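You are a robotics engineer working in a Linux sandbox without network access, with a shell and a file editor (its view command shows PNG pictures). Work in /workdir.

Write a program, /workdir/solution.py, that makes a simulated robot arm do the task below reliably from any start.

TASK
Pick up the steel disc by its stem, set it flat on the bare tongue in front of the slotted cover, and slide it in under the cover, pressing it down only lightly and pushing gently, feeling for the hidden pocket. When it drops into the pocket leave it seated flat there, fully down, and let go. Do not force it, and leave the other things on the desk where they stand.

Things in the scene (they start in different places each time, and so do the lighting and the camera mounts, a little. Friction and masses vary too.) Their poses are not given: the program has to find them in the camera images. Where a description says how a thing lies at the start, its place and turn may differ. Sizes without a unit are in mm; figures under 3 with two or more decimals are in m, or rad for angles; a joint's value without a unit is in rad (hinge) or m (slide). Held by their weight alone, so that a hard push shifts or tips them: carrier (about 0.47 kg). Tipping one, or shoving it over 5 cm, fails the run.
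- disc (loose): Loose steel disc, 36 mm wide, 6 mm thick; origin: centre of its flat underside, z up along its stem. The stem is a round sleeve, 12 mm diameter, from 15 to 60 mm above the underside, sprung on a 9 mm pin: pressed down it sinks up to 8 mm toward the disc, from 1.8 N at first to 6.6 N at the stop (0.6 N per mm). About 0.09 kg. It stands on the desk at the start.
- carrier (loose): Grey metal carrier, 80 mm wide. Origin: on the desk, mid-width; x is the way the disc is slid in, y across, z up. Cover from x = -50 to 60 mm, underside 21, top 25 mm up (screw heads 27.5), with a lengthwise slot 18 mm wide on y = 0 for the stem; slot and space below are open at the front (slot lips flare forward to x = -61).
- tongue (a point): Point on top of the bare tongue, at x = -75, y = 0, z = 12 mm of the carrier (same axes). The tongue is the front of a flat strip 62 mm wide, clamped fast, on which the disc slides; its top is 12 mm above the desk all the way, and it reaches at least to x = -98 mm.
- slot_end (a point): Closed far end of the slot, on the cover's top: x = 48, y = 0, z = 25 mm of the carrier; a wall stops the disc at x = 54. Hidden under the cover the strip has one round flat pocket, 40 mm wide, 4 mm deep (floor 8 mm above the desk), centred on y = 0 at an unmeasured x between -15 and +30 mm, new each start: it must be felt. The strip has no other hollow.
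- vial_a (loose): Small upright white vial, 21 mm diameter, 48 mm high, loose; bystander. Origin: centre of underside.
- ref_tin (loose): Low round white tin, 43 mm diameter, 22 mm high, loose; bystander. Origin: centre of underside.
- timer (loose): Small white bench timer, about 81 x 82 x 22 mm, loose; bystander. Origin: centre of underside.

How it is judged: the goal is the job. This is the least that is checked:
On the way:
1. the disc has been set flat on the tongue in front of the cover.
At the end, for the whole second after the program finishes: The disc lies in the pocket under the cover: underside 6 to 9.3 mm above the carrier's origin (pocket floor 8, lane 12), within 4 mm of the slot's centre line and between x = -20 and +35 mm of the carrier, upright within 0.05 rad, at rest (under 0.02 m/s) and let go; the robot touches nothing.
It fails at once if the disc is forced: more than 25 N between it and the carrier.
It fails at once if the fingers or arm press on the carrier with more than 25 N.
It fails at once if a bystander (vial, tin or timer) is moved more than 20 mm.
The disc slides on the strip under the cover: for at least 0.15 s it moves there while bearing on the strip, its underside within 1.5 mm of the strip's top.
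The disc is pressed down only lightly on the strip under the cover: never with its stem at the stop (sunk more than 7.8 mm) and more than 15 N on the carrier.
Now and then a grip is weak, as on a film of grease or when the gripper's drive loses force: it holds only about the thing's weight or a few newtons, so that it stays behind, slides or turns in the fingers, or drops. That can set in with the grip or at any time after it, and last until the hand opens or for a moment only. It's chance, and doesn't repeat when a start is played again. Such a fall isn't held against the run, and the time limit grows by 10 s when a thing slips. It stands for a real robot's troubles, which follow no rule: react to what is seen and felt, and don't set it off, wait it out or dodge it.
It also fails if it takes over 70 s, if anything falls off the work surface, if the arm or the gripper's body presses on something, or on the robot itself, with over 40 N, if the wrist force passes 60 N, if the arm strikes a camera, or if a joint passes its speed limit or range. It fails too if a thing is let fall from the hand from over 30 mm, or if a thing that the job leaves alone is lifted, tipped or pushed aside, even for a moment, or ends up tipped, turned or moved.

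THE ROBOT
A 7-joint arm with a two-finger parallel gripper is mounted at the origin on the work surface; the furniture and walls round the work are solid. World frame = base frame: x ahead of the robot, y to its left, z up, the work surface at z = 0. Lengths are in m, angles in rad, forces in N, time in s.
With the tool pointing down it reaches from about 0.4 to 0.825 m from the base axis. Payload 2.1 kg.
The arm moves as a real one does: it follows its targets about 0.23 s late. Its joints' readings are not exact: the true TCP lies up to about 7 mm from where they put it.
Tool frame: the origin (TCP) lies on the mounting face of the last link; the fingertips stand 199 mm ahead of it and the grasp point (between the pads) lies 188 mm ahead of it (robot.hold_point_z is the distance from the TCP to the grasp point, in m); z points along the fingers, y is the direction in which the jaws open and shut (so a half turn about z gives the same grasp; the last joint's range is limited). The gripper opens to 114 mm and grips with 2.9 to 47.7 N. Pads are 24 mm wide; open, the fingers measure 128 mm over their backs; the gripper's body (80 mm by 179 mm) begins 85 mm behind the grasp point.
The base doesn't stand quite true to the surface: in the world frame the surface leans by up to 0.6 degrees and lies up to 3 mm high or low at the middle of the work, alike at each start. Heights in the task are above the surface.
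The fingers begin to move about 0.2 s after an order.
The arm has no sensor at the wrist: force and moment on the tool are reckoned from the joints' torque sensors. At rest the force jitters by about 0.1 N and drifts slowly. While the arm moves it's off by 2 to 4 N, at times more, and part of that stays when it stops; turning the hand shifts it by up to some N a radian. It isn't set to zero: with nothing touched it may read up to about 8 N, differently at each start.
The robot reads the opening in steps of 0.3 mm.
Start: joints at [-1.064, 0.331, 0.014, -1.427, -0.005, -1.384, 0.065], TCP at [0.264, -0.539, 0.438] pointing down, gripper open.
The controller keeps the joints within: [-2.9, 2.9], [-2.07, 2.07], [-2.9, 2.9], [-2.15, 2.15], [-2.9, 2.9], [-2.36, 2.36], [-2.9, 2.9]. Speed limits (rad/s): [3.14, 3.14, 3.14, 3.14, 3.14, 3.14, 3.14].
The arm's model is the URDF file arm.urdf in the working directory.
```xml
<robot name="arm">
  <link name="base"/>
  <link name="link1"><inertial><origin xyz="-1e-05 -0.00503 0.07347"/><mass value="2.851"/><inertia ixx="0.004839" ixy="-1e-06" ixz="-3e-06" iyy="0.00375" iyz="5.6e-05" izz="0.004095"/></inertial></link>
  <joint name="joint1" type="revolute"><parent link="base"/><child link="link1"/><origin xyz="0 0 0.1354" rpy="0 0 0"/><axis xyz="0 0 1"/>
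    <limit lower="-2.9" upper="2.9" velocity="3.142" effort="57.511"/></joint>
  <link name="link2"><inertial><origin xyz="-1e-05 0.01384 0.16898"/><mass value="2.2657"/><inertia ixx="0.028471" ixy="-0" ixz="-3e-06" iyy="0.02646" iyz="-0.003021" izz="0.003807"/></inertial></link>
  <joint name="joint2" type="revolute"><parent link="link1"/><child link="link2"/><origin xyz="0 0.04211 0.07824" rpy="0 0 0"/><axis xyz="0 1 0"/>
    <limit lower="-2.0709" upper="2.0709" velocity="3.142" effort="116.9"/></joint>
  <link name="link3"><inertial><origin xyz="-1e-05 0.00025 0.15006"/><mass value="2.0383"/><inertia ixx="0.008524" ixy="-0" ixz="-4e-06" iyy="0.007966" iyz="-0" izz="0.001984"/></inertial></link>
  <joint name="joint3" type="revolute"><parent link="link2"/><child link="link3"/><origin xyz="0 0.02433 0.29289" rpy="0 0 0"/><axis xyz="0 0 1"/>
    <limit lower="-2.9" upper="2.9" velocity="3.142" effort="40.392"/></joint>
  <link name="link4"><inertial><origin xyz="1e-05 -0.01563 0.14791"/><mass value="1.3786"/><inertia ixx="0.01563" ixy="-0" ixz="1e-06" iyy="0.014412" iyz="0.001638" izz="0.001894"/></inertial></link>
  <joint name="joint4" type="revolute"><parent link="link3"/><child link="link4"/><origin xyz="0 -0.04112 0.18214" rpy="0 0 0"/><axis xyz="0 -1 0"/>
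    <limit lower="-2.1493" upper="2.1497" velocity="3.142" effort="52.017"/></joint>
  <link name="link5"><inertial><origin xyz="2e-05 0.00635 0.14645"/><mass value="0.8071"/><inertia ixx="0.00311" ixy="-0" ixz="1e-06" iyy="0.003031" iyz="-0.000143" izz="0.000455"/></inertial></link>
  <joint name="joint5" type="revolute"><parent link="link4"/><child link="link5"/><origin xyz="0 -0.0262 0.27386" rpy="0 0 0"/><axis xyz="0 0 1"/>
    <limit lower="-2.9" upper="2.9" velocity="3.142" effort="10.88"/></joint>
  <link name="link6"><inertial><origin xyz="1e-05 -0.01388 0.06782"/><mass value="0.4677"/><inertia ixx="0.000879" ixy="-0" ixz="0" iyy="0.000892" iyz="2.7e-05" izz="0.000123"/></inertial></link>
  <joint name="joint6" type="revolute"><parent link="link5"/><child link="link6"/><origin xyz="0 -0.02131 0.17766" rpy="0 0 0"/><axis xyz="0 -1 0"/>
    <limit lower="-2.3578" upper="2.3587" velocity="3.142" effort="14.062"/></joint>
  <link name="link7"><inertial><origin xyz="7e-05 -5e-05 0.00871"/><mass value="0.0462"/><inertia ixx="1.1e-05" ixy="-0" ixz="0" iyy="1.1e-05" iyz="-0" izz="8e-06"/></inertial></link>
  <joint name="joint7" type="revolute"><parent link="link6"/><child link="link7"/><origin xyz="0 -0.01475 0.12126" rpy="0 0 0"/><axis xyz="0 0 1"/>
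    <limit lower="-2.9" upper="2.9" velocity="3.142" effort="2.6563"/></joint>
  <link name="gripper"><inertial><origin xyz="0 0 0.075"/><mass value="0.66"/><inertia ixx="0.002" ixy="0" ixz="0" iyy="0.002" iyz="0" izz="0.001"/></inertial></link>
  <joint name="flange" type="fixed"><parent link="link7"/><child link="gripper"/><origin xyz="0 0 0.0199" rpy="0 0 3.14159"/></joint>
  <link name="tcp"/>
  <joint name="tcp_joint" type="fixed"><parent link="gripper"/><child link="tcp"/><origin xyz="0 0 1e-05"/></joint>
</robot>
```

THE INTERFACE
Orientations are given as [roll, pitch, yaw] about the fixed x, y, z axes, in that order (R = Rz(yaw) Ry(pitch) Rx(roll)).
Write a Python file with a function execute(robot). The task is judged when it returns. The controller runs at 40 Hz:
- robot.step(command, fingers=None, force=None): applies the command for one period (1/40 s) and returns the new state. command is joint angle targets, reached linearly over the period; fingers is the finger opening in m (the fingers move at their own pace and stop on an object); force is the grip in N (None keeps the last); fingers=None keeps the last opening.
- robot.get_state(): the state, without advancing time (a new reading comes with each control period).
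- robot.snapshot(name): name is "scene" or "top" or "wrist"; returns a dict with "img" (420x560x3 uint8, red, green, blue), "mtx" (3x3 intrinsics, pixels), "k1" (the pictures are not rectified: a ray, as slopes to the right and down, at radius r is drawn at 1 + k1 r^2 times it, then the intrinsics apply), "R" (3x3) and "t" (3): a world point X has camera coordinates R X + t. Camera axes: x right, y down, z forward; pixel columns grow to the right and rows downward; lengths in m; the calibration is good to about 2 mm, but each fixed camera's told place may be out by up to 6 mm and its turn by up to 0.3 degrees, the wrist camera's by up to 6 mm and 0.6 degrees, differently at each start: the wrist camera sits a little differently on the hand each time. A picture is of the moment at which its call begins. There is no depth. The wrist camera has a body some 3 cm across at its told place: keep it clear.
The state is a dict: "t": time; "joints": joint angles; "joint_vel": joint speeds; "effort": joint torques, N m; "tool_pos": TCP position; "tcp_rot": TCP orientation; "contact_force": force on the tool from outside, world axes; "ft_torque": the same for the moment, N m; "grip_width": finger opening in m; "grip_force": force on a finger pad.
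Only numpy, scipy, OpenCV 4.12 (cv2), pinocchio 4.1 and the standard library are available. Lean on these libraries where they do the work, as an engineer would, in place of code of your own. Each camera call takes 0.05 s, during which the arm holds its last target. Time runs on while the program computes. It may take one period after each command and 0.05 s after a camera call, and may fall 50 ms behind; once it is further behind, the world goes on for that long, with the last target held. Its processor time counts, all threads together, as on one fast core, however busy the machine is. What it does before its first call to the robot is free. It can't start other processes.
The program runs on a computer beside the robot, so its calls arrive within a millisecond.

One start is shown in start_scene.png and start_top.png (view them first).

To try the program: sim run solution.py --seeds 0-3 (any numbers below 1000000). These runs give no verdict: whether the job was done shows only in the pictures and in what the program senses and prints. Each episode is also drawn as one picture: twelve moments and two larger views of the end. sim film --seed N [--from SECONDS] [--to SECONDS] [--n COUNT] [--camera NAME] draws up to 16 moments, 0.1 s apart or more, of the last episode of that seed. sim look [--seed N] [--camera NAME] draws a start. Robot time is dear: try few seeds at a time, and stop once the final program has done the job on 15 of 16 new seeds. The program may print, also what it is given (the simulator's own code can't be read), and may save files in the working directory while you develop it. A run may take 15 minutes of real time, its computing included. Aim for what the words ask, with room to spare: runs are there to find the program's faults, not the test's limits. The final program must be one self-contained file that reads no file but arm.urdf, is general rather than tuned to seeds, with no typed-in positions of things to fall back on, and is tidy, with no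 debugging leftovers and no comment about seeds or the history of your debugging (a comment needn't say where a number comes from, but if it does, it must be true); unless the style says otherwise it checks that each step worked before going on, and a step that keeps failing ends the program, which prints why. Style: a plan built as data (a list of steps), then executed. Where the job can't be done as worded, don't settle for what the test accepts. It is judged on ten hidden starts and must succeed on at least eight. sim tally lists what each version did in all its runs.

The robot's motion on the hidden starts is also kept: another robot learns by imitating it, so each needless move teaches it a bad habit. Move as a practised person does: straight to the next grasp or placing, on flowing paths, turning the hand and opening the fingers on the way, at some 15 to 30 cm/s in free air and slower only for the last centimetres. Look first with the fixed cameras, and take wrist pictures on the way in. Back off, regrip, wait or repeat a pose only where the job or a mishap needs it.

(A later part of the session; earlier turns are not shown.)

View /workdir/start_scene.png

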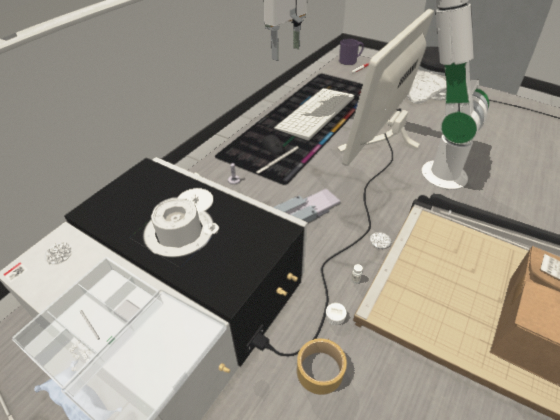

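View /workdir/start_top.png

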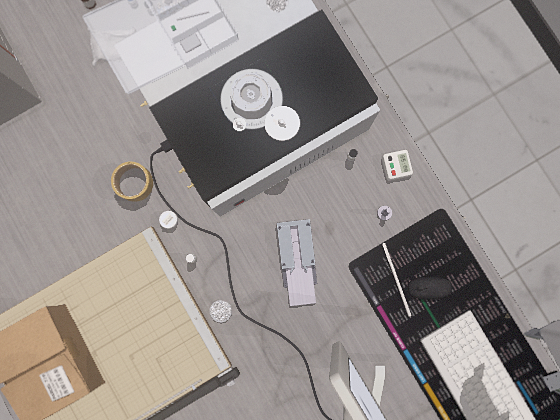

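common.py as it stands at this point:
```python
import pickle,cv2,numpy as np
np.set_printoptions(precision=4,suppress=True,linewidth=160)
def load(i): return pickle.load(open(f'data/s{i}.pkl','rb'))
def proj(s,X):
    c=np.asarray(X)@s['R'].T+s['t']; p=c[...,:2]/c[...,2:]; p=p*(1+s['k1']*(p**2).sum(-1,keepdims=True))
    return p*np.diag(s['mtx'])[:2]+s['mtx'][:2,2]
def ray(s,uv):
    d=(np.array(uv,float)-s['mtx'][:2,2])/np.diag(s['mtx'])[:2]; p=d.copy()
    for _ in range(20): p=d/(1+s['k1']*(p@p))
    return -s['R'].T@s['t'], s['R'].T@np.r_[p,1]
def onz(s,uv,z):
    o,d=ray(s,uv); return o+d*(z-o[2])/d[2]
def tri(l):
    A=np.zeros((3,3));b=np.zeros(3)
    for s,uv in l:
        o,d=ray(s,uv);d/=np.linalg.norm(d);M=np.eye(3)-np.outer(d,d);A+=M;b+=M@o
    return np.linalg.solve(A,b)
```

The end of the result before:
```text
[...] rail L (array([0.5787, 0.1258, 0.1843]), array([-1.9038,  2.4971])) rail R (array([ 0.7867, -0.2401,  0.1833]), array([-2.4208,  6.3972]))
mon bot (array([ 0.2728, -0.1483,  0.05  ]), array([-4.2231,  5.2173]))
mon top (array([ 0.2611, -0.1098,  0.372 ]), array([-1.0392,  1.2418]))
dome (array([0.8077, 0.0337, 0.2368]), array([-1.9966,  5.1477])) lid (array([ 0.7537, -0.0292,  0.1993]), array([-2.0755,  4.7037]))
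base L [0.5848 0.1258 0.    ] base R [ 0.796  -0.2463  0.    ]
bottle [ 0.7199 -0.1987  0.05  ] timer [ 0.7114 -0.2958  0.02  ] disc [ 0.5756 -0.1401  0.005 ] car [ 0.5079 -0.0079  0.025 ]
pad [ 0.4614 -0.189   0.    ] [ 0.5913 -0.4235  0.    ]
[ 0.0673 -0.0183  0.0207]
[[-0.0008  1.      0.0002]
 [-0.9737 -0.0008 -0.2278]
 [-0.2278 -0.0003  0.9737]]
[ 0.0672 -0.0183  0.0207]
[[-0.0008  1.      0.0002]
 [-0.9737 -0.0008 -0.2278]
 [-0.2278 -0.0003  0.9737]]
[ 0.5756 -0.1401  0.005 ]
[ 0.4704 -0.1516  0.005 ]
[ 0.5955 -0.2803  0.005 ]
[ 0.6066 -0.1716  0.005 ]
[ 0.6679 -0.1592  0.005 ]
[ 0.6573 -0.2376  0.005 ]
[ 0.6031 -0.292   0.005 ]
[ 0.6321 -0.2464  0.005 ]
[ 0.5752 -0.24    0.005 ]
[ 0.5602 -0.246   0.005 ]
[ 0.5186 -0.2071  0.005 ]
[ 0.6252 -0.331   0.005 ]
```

```bash
cd /workdir; cat > ex1.py <<'E'
import numpy as np, pickle, pinocchio as pin
from scipy.spatial.transform import Rotation as Ro
M=pin.buildModelFromUrdf('arm.urdf');D=M.createData();F=M.getFrameId('tcp')
FREE=[0,1,3,4,5,6]
def ik(q,p,yaw):
    R=Ro.from_euler('xyz',[np.pi,0,yaw]).as_matrix();q=q.copy()
    for _ in range(4):
        J=pin.computeFrameJacobian(M,D,q,F,pin.LOCAL_WORLD_ALIGNED);T=pin.updateFramePlacement(M,D,F)
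        e=np.r_[p-T.translation,pin.log3(R@T.rotation.T)]
        q[FREE]+=np.linalg.solve(J[:,FREE],e)
    return q
def execute(robot):
    st=robot.get_state();q=np.array(st['joints']);cur=np.r_[st['tool_pos'],st['tcp_rot'][2]];log=[];pics=[]
    def go(g,T,lin=False,f=None):
        nonlocal q,cur
        n=int(T*40);g=np.array(g)
        for i in range(1,n+1):
            s=i/n
            if not lin: s=s**3*(10-15*s+6*s*s)
            p=cur+(g-cur)*s;q=ik(q,p[:3],p[3]);st=robot.step(q,fingers=f);log.append((p,q,st))
        cur=g
    def snap(): pics.append((robot.get_state(),robot.snapshot('wrist')))
    y=0.517
    go([.5756,-.14,.36,y],2.2,f=.05);snap();go(cur,.5);snap()
    go([.5756,-.14,.275,y],.8);go(cur,.5);snap()
    go([.435,.01,.29,y],1.3,f=.012);go(cur,.5);snap()
    go([.435,.01,.26,y],.6);go(cur,.6);snap()
    go([.535,-.015,.26,y],5,True);go(cur,1);snap()
    pickle.dump((log,pics),open('data/ex1.pkl','wb'))
E
sim run ex1.py --seeds 0; cat > v.py <<'E'
from common import *
log,pics=pickle.load(open('data/ex1.pkl','rb'))
ims=[cv2.resize(p['img'][...,::-1],None,fx=1.7,fy=1.7,interpolation=cv2.INTER_CUBIC) for s,p in pics]
cv2.imwrite('z.png',np.vstack([np.hstack(ims[i:i+2]) for i in range(0,6,2)]))
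ims=[load(i)['wrist']['img'][200:400,:,::-1] for i in range(12)]
cv2.imwrite('z2.png',np.vstack([np.hstack(ims[i:i+3]) for i in range(0,12,3)]))
for p,q,s in log[::4]: print('%.2f'%s['t'],p[:3]*1e3,np.round((s['tool_pos']-p[:3])*1e3,2),np.round(s['contact_force'],2),'%.1f'%(s['grip_width']*1e3))
E
python3 v.py; python3 -c "import matplotlib"; time sim look --seed 20 --camera top
```

View /workdir/z.png

View /workdir/z2.png

```text
seed 0: ran (14.6 s)
  peaks (forces smoothed over 0.04 s; joint_speed as a share of its limit): {'wrist_N': 0.74, 'joint_speed': 0.24}
seed 0 drawn, picture: /workdir/pics/film_13_0.png
1 run
0.03 [ 264.7215 -538.1348  435.5417] [-0.05 -0.04 -0.  ] [ 2.96  3.51 -5.94] 113.5
0.12 [ 265.2397 -537.4711  435.4158] [-0.71 -0.76  0.16] [ 2.95  3.35 -5.91] 113.5
0.23 [ 267.5533 -534.5081  434.8536] [-3.1  -3.79  0.95] [ 2.82  3.37 -6.13] 112.5
0.33 [ 272.6499 -527.9811  433.6151] [-7.57 -9.24  2.  ] [ 2.08  2.23 -5.68] 102.1
0.42 [ 281.137  -517.1118  431.5528] [-13.24 -16.47   3.21] [ 1.69  1.96 -5.86] 89.1
0.53 [ 293.2857 -501.5533  428.6007] [-19.89 -25.2    4.77] [ 1.07  1.85 -6.87] 75.4
0.62 [ 309.0738 -481.3338  424.7643] [-27.02 -34.71   6.57] [ 1.38  2.02 -6.78] 62.1
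0.72 [ 328.2294 -456.8017  420.1096] [-34.03 -44.28   8.44] [ 1.01  3.5  -7.24] 52.0
0.82 [ 350.2743 -428.5693  414.7528] [-40.59 -53.38  10.27] [ 0.41  3.96 -5.81] 50.1
0.93 [ 374.5674 -397.4577  408.8498] [-46.15 -61.31  11.86] [ 0.33  2.96 -6.75] 50.1
1.02 [ 400.3482 -364.4408  402.5852] [-50.38 -67.56  13.09] [ 0.73  3.65 -6.48] 50.1
1.12 [ 426.7801 -330.5901  396.1624] [-53.12 -71.81  13.93] [-1.57  3.11 -6.83] 50.1
1.23 [ 452.9941 -297.0185  389.7925] [-54.21 -73.8   14.29] [-1.35  1.96 -6.55] 50.1
1.32 [ 478.1319 -264.8251  383.6842] [-53.8  -73.27  14.5 ] [-3.86  2.11 -6.01] 50.1
1.43 [ 501.3895 -235.0396  378.0327] [-51.93 -70.01  15.79] [-3.68  3.   -6.99] 50.1
1.52 [ 522.0607 -208.5665  373.0097] [-47.98 -63.68  14.67] [-4.32  0.92 -5.29] 50.1
1.62 [ 539.5805 -186.1293  368.7525] [-43.87 -55.76  11.67] [-4.21  1.04 -6.63] 50.1
1.73 [ 553.5683 -168.2155  365.3536] [-37.79 -46.87   9.99] [-5.34  0.61 -7.53] 50.1
1.82 [ 563.8717 -155.0202  362.8499] [-30.9  -37.02   8.17] [-3.94 -0.76 -6.57] 50.1
1.93 [ 570.6096 -146.3911  361.2126] [-23.71 -26.8    6.28] [-3.92 -0.58 -7.68] 50.1
2.02 [ 574.216  -141.7724  360.3363] [-16.58 -17.11   4.47] [-5.03  0.44 -8.08] 50.1
2.12 [ 575.483  -140.1498  360.0284] [-9.93 -9.58  2.89] [-6.17 -0.84 -8.79] 50.1
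2.27 [ 575.6 -140.   360. ] [-3.56 -3.    1.06] [-7.18 -0.61 -7.74] 50.1
2.38 [ 575.6 -140.   360. ] [-1.72 -1.4   0.47] [-6.89 -1.16 -8.17] 50.1
2.48 [ 575.6 -140.   360. ] [-0.83 -0.77  0.19] [-6.81 -1.15 -8.25] 50.1
2.58 [ 575.6 -140.   360. ] [-0.41 -0.45  0.05] [-6.53 -1.31 -8.04] 50.1
2.67 [ 575.6 -140.   360. ] [-0.19 -0.27  0.05] [-6.47 -1.11 -8.12] 50.1
2.83 [ 575.6    -140.      359.9753] [-0.04 -0.07  0.02] [-6.51 -1.36 -8.15] 50.1
2.92 [ 575.6  -140.    357.47] [0.03 0.03 2.5 ] [-6.29 -1.38 -8.21] 50.1
3.02 [ 575.6  -140.    348.17] [ 0.46  0.04 11.36] [-6.29 -1.16 -8.12] 50.1
3.12 [ 575.6    -140.      332.0949] [ 1.54 -0.11 24.57] [-5.08 -1.23 -7.84] 50.1
3.23 [ 575.6    -140.      312.5325] [ 1.39 -0.   34.29] [-5.11 -1.98 -5.95] 50.1
3.33 [ 575.6    -140.      294.1714] [ 1.05 -0.08 37.73] [-5.67 -1.63 -6.11] 50.1
3.42 [ 575.6    -140.      281.2334] [ 0.98 -0.15 33.86] [-6.37 -2.06 -6.43] 50.1
3.52 [ 575.6    -140.      275.6056] [ 0.83 -0.24 23.79] [-6.72 -0.39 -6.02] 50.1
3.62 [ 575.6 -140.   275. ] [ 0.48 -0.5  12.69] [-6.61 -1.64 -7.22] 50.1
3.73 [ 575.6 -140.   275. ] [ 0.11 -1.02  6.06] [-6.57 -1.37 -7.27] 50.1
3.83 [ 575.6 -140.   275. ] [-0.13 -1.48  2.95] [-6.42 -1.67 -6.97] 50.1
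3.92 [ 575.6 -140.   275. ] [-0.06 -0.95  1.51] [-6.55 -1.59 -6.8 ] 50.1
4.03 [ 575.6 -140.   275. ] [-0.01 -0.54  0.85] [-6.58 -1.42 -6.6 ] 50.1
4.17 [ 575.5903 -139.9896  275.001 ] [ 0.02 -0.18  0.36] [-6.56 -1.26 -6.54] 50.1
4.28 [ 574.5234 -138.8514  275.1149] [ 1.08 -1.18  0.08] [-6.25 -1.39 -6.5 ] 50.1
4.38 [ 570.0719 -134.1023  275.5898] [ 5.15 -5.5  -0.94] [-6.26 -1.65 -6.74] 49.1
4.47 [ 561.0457 -124.4727  276.5527] [ 12.14 -13.04  -3.61] [-5.55 -1.76 -7.19] 38.7
4.58 [ 547.4136 -109.9292  278.0071] [ 20.77 -22.35  -4.47] [-5.32 -2.34 -7.18] 25.4
4.67 [530.0305 -91.3839 279.8616] [ 29.43 -31.41  -4.53] [-6.1  -1.85 -7.09] 14.3
4.78 [510.3647 -70.4033 281.9597] [ 36.67 -38.58  -4.66] [-5.35 -3.06 -6.93] 12.4
4.88 [490.2253 -48.9175 284.1083] [ 41.14 -42.65  -4.71] [-5.56 -2.55 -7.41] 12.0
4.97 [471.4896 -28.9292 286.1071] [ 42.07 -42.96  -4.39] [-6.15 -2.16 -8.21] 12.0
5.08 [455.8305 -12.2231 287.7777] [ 39.21 -39.4   -3.79] [-5.18 -3.15 -6.33] 12.0
5.17 [444.4435  -0.0748 288.9925] [ 32.97 -31.49  -3.  ] [-6.83 -3.21 -5.69] 12.0
5.28 [437.7745   7.04   289.704 ] [ 23.75 -22.84  -2.05] [-5.81 -2.78 -6.14] 12.0
5.38 [435.2472   9.7363 289.9736] [ 14.61 -13.81  -1.24] [-5.64 -1.24 -6.44] 12.0
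5.47 [435.  10. 290.] [ 7.51 -6.85 -0.53] [-5.52 -2.15 -6.46] 12.0
5.58 [435.  10. 290.] [ 3.51 -3.2  -0.24] [-5.01 -2.33 -7.11] 12.0
5.67 [435.  10. 290.] [ 1.61 -1.57 -0.14] [-5.03 -2.52 -6.82] 12.0
5.78 [435.  10. 290.] [ 0.71 -0.93 -0.14] [-5.06 -2.55 -6.72] 12.0
5.88 [435.  10. 290.] [ 0.32 -0.64 -0.12] [-4.98 -2.51 -6.96] 12.0
6.03 [435.      10.     289.9796] [ 0.09 -0.42 -0.03] [-4.91 -2.4  -7.  ] 12.0
6.12 [435.      10.     288.0644] [ 0.05 -0.35  1.88] [-4.96 -2.41 -7.11] 12.0
6.22 [435.      10.     281.7438] [-0.03 -0.27  7.84] [-4.97 -2.64 -7.24] 12.0
6.33 [435.      10.     272.6671] [-0.07 -0.21 14.88] [-5.17 -1.95 -6.39] 12.0
6.42 [435.      10.     264.5669] [-0.07 -0.13 17.18] [-5.44 -1.83 -5.99] 12.0
6.53 [435.      10.     260.4816] [-0.09 -0.1  13.7 ] [-5.4  -1.98 -6.13] 12.0
6.62 [435.  10. 260.] [-0.12 -0.08  7.66] [-5.95 -1.47 -5.78] 12.0
6.72 [435.  10. 260.] [-0.09 -0.12  3.65] [-5.25 -0.78 -6.09] 12.0
6.83 [435.  10. 260.] [-0.05 -0.1   1.69] [-5.93 -0.66 -6.16] 12.0
6.92 [435.  10. 260.] [-0.01 -0.11  0.8 ] [-6.14 -0.28 -6.22] 12.0
7.03 [435.  10. 260.] [-0.01 -0.12  0.4 ] [-6.14 -0.59 -6.37] 12.0
7.12 [435.  10. 260.] [-0.   -0.11  0.21] [-6.38 -0.69 -6.12] 12.0
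7.28 [435.5     9.875 260.   ] [-0.49  0.01  0.1 ] [-6.11 -0.38 -6.31] 12.0
7.38 [437.5     9.375 260.   ] [-2.47  0.5  -0.08] [-5.88 -0.48 -6.12] 12.0
7.47 [439.5     8.875 260.   ] [-4.36  1.14 -0.84] [-5.66 -0.78 -6.49] 12.0
7.58 [441.5     8.375 260.   ] [-5.53  1.7  -1.42] [-5.7  -0.38 -6.45] 12.0
7.67 [443.5     7.875 260.   ] [-5.24  1.84 -0.97] [-5.65 -0.1  -6.85] 12.0
7.78 [445.5     7.375 260.   ] [-4.8   1.74 -0.57] [-5.29  0.36 -7.32] 12.0
7.88 [447.5     6.875 260.   ] [-4.44  1.59 -0.33] [-5.09  0.07 -7.1 ] 12.0
7.97 [449.5     6.375 260.   ] [-4.21  1.42 -0.18] [-5.37 -0.43 -7.14] 12.0
8.07 [451.5     5.875 260.   ] [-4.23  1.27 -0.11] [-4.82  0.15 -6.95] 12.0
8.18 [453.5     5.375 260.   ] [-4.28  1.16 -0.06] [-5.02 -0.01 -6.81] 12.0
8.28 [455.5     4.875 260.   ] [-4.3   1.15 -0.03] [-5.4  -0.33 -6.46] 12.0
8.38 [457.5     4.375 260.   ] [-4.33  1.12 -0.01] [-5.69 -0.84 -6.44] 12.0
8.47 [459.5     3.875 260.   ] [-4.34  1.13 -0.01] [-5.64 -0.9  -5.95] 12.0
8.57 [461.5     3.375 260.   ] [-4.35  1.13 -0.  ] [-5.76 -0.76 -6.13] 12.0
8.68 [463.5     2.875 260.   ] [-4.37  1.14 -0.01] [-5.94 -0.98 -6.27] 12.0
8.78 [465.5     2.375 260.   ] [-4.37  1.16  0.  ] [-5.39 -0.93 -6.4 ] 12.0
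8.88 [467.5     1.875 260.   ] [-4.37  1.18  0.01] [-5.86 -0.79 -6.48] 12.0
8.97 [469.5     1.375 260.   ] [-4.36  1.17  0.01] [-5.95 -1.53 -6.14] 12.0
9.07 [471.5     0.875 260.   ] [-4.36  1.17  0.  ] [-6.61 -1.73 -6.2 ] 12.0
9.18 [473.5     0.375 260.   ] [-4.36  1.16  0.01] [-6.55 -1.41 -5.95] 12.0
9.28 [475.5    -0.125 260.   ] [-4.37  1.15  0.01] [-6.69 -1.35 -5.33] 12.0
9.38 [477.5    -0.625 260.   ] [-4.37  1.15 -0.  ] [-5.98 -1.27 -5.83] 12.0
9.47 [479.5    -1.125 260.   ] [-4.35  1.17  0.01] [-6.1  -1.72 -6.18] 12.0
9.57 [481.5    -1.625 260.   ] [-4.38  1.17  0.01] [-6.45 -1.73 -6.3 ] 12.0
9.68 [483.5    -2.125 260.   ] [-4.37  1.18 -0.01] [-6.71 -2.62 -6.03] 12.0
9.78 [485.5    -2.625 260.   ] [-4.37  1.18 -0.  ] [-6.57 -2.82 -6.14] 12.0
9.88 [487.5    -3.125 260.   ] [-4.37  1.2   0.02] [-6.24 -2.6  -5.88] 12.0
9.97 [489.5    -3.625 260.   ] [-4.37  1.17  0.01] [-6.58 -3.26 -5.28] 12.0
10.07 [491.5    -4.125 260.   ] [-4.36  1.17 -0.  ] [-6.81 -2.72 -5.5 ] 12.0
10.18 [493.5    -4.625 260.   ] [-4.35  1.19 -0.  ] [-5.97 -2.54 -5.47] 12.0
10.28 [495.5    -5.125 260.   ] [-4.37  1.18 -0.01] [-6.02 -3.09 -5.59] 12.0
10.38 [497.5    -5.625 260.   ] [-4.35  1.19  0.02] [-6.08 -2.6  -5.25] 12.0
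10.47 [499.5    -6.125 260.   ] [-4.37  1.17  0.01] [-5.91 -2.15 -5.66] 12.0
10.57 [501.5    -6.625 260.   ] [-4.36  1.18  0.  ] [-6.4  -2.08 -5.6 ] 12.0
10.68 [503.5    -7.125 260.   ] [-4.37  1.18 -0.01] [-6.01 -2.15 -5.5 ] 12.0
10.78 [505.5    -7.625 260.   ] [-4.36  1.17  0.  ] [-6.25 -1.89 -5.19] 12.0
10.88 [507.5    -8.125 260.   ] [-4.36  1.19 -0.01] [-6.4  -1.68 -4.95] 12.0
10.97 [509.5    -8.625 260.   ] [-4.37  1.18 -0.01] [-6.06 -1.82 -5.57] 12.0
11.07 [511.5    -9.125 260.   ] [-4.36  1.19 -0.01] [-6.48 -1.61 -6.1 ] 12.0
11.18 [513.5    -9.625 260.   ] [-4.37  1.17 -0.01] [-6.75 -2.04 -6.39] 12.0
11.28 [515.5   -10.125 260.   ] [-4.37  1.19 -0.02] [-7.43 -2.04 -6.74] 12.0
11.38 [517.5   -10.625 260.   ] [-4.36  1.19  0.02] [-7.4  -2.12 -6.8 ] 12.0
11.47 [519.5   -11.125 260.   ] [-4.37  1.19 -0.01] [-7.1  -1.77 -7.3 ] 12.0
11.57 [521.5   -11.625 260.   ] [-4.36  1.19 -0.01] [-6.92 -1.54 -6.92] 12.0
11.68 [523.5   -12.125 260.   ] [-4.37  1.2  -0.03] [-7.1  -1.86 -6.84] 12.0
11.78 [525.5   -12.625 260.   ] [-4.36  1.18 -0.  ] [-6.45 -1.54 -6.71] 12.0
11.88 [527.5   -13.125 260.   ] [-4.37  1.2   0.01] [-6.21 -1.67 -7.14] 12.0
11.97 [529.5   -13.625 260.   ] [-4.37  1.19 -0.01] [-5.71 -1.79 -7.26] 12.0
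12.07 [531.5   -14.125 260.   ] [-4.36  1.2  -0.  ] [-5.74 -1.56 -7.35] 12.0
12.18 [533.5   -14.625 260.   ] [-4.37  1.19 -0.  ] [-5.81 -1.82 -7.55] 12.0
12.28 [535. -15. 260.] [-3.87  1.07 -0.  ] [-6.33 -1.29 -7.31] 12.0
12.38 [535. -15. 260.] [-1.94  0.63 -0.02] [-6.51 -0.92 -6.73] 12.0
12.47 [535. -15. 260.] [-0.65  0.21  0.01] [-6.31 -1.01 -6.81] 12.0
12.57 [535. -15. 260.] [-0.27 -0.03 -0.01] [-6.02 -0.95 -6.83] 12.0
12.68 [535. -15. 260.] [-0.09 -0.15 -0.01] [-6.02 -0.89 -7.06] 12.0
12.78 [535. -15. 260.] [-0.02 -0.15 -0.02] [-6.11 -0.81 -7.06] 12.0
12.88 [535. -15. 260.] [-0.   -0.22  0.01] [-6.01 -0.78 -6.92] 12.0
12.97 [535. -15. 260.] [-0.02 -0.31 -0.01] [-5.87 -0.88 -7.02] 12.0
13.07 [535. -15. 260.] [ 0.   -0.26  0.01] [-5.76 -0.98 -7.14] 12.0
13.18 [535. -15. 260.] [-0.   -0.32  0.01] [-5.85 -0.95 -7.  ] 12.0
picture: /workdir/pics/look_1.png
Traceback (most recent call last):
  File "<string>", line 1, in <module>
    import matplotlib
ModuleNotFoundError: No module named 'matplotlib'

real	0m1.425s
user	0m0.013s
sys	0m0.009s
```

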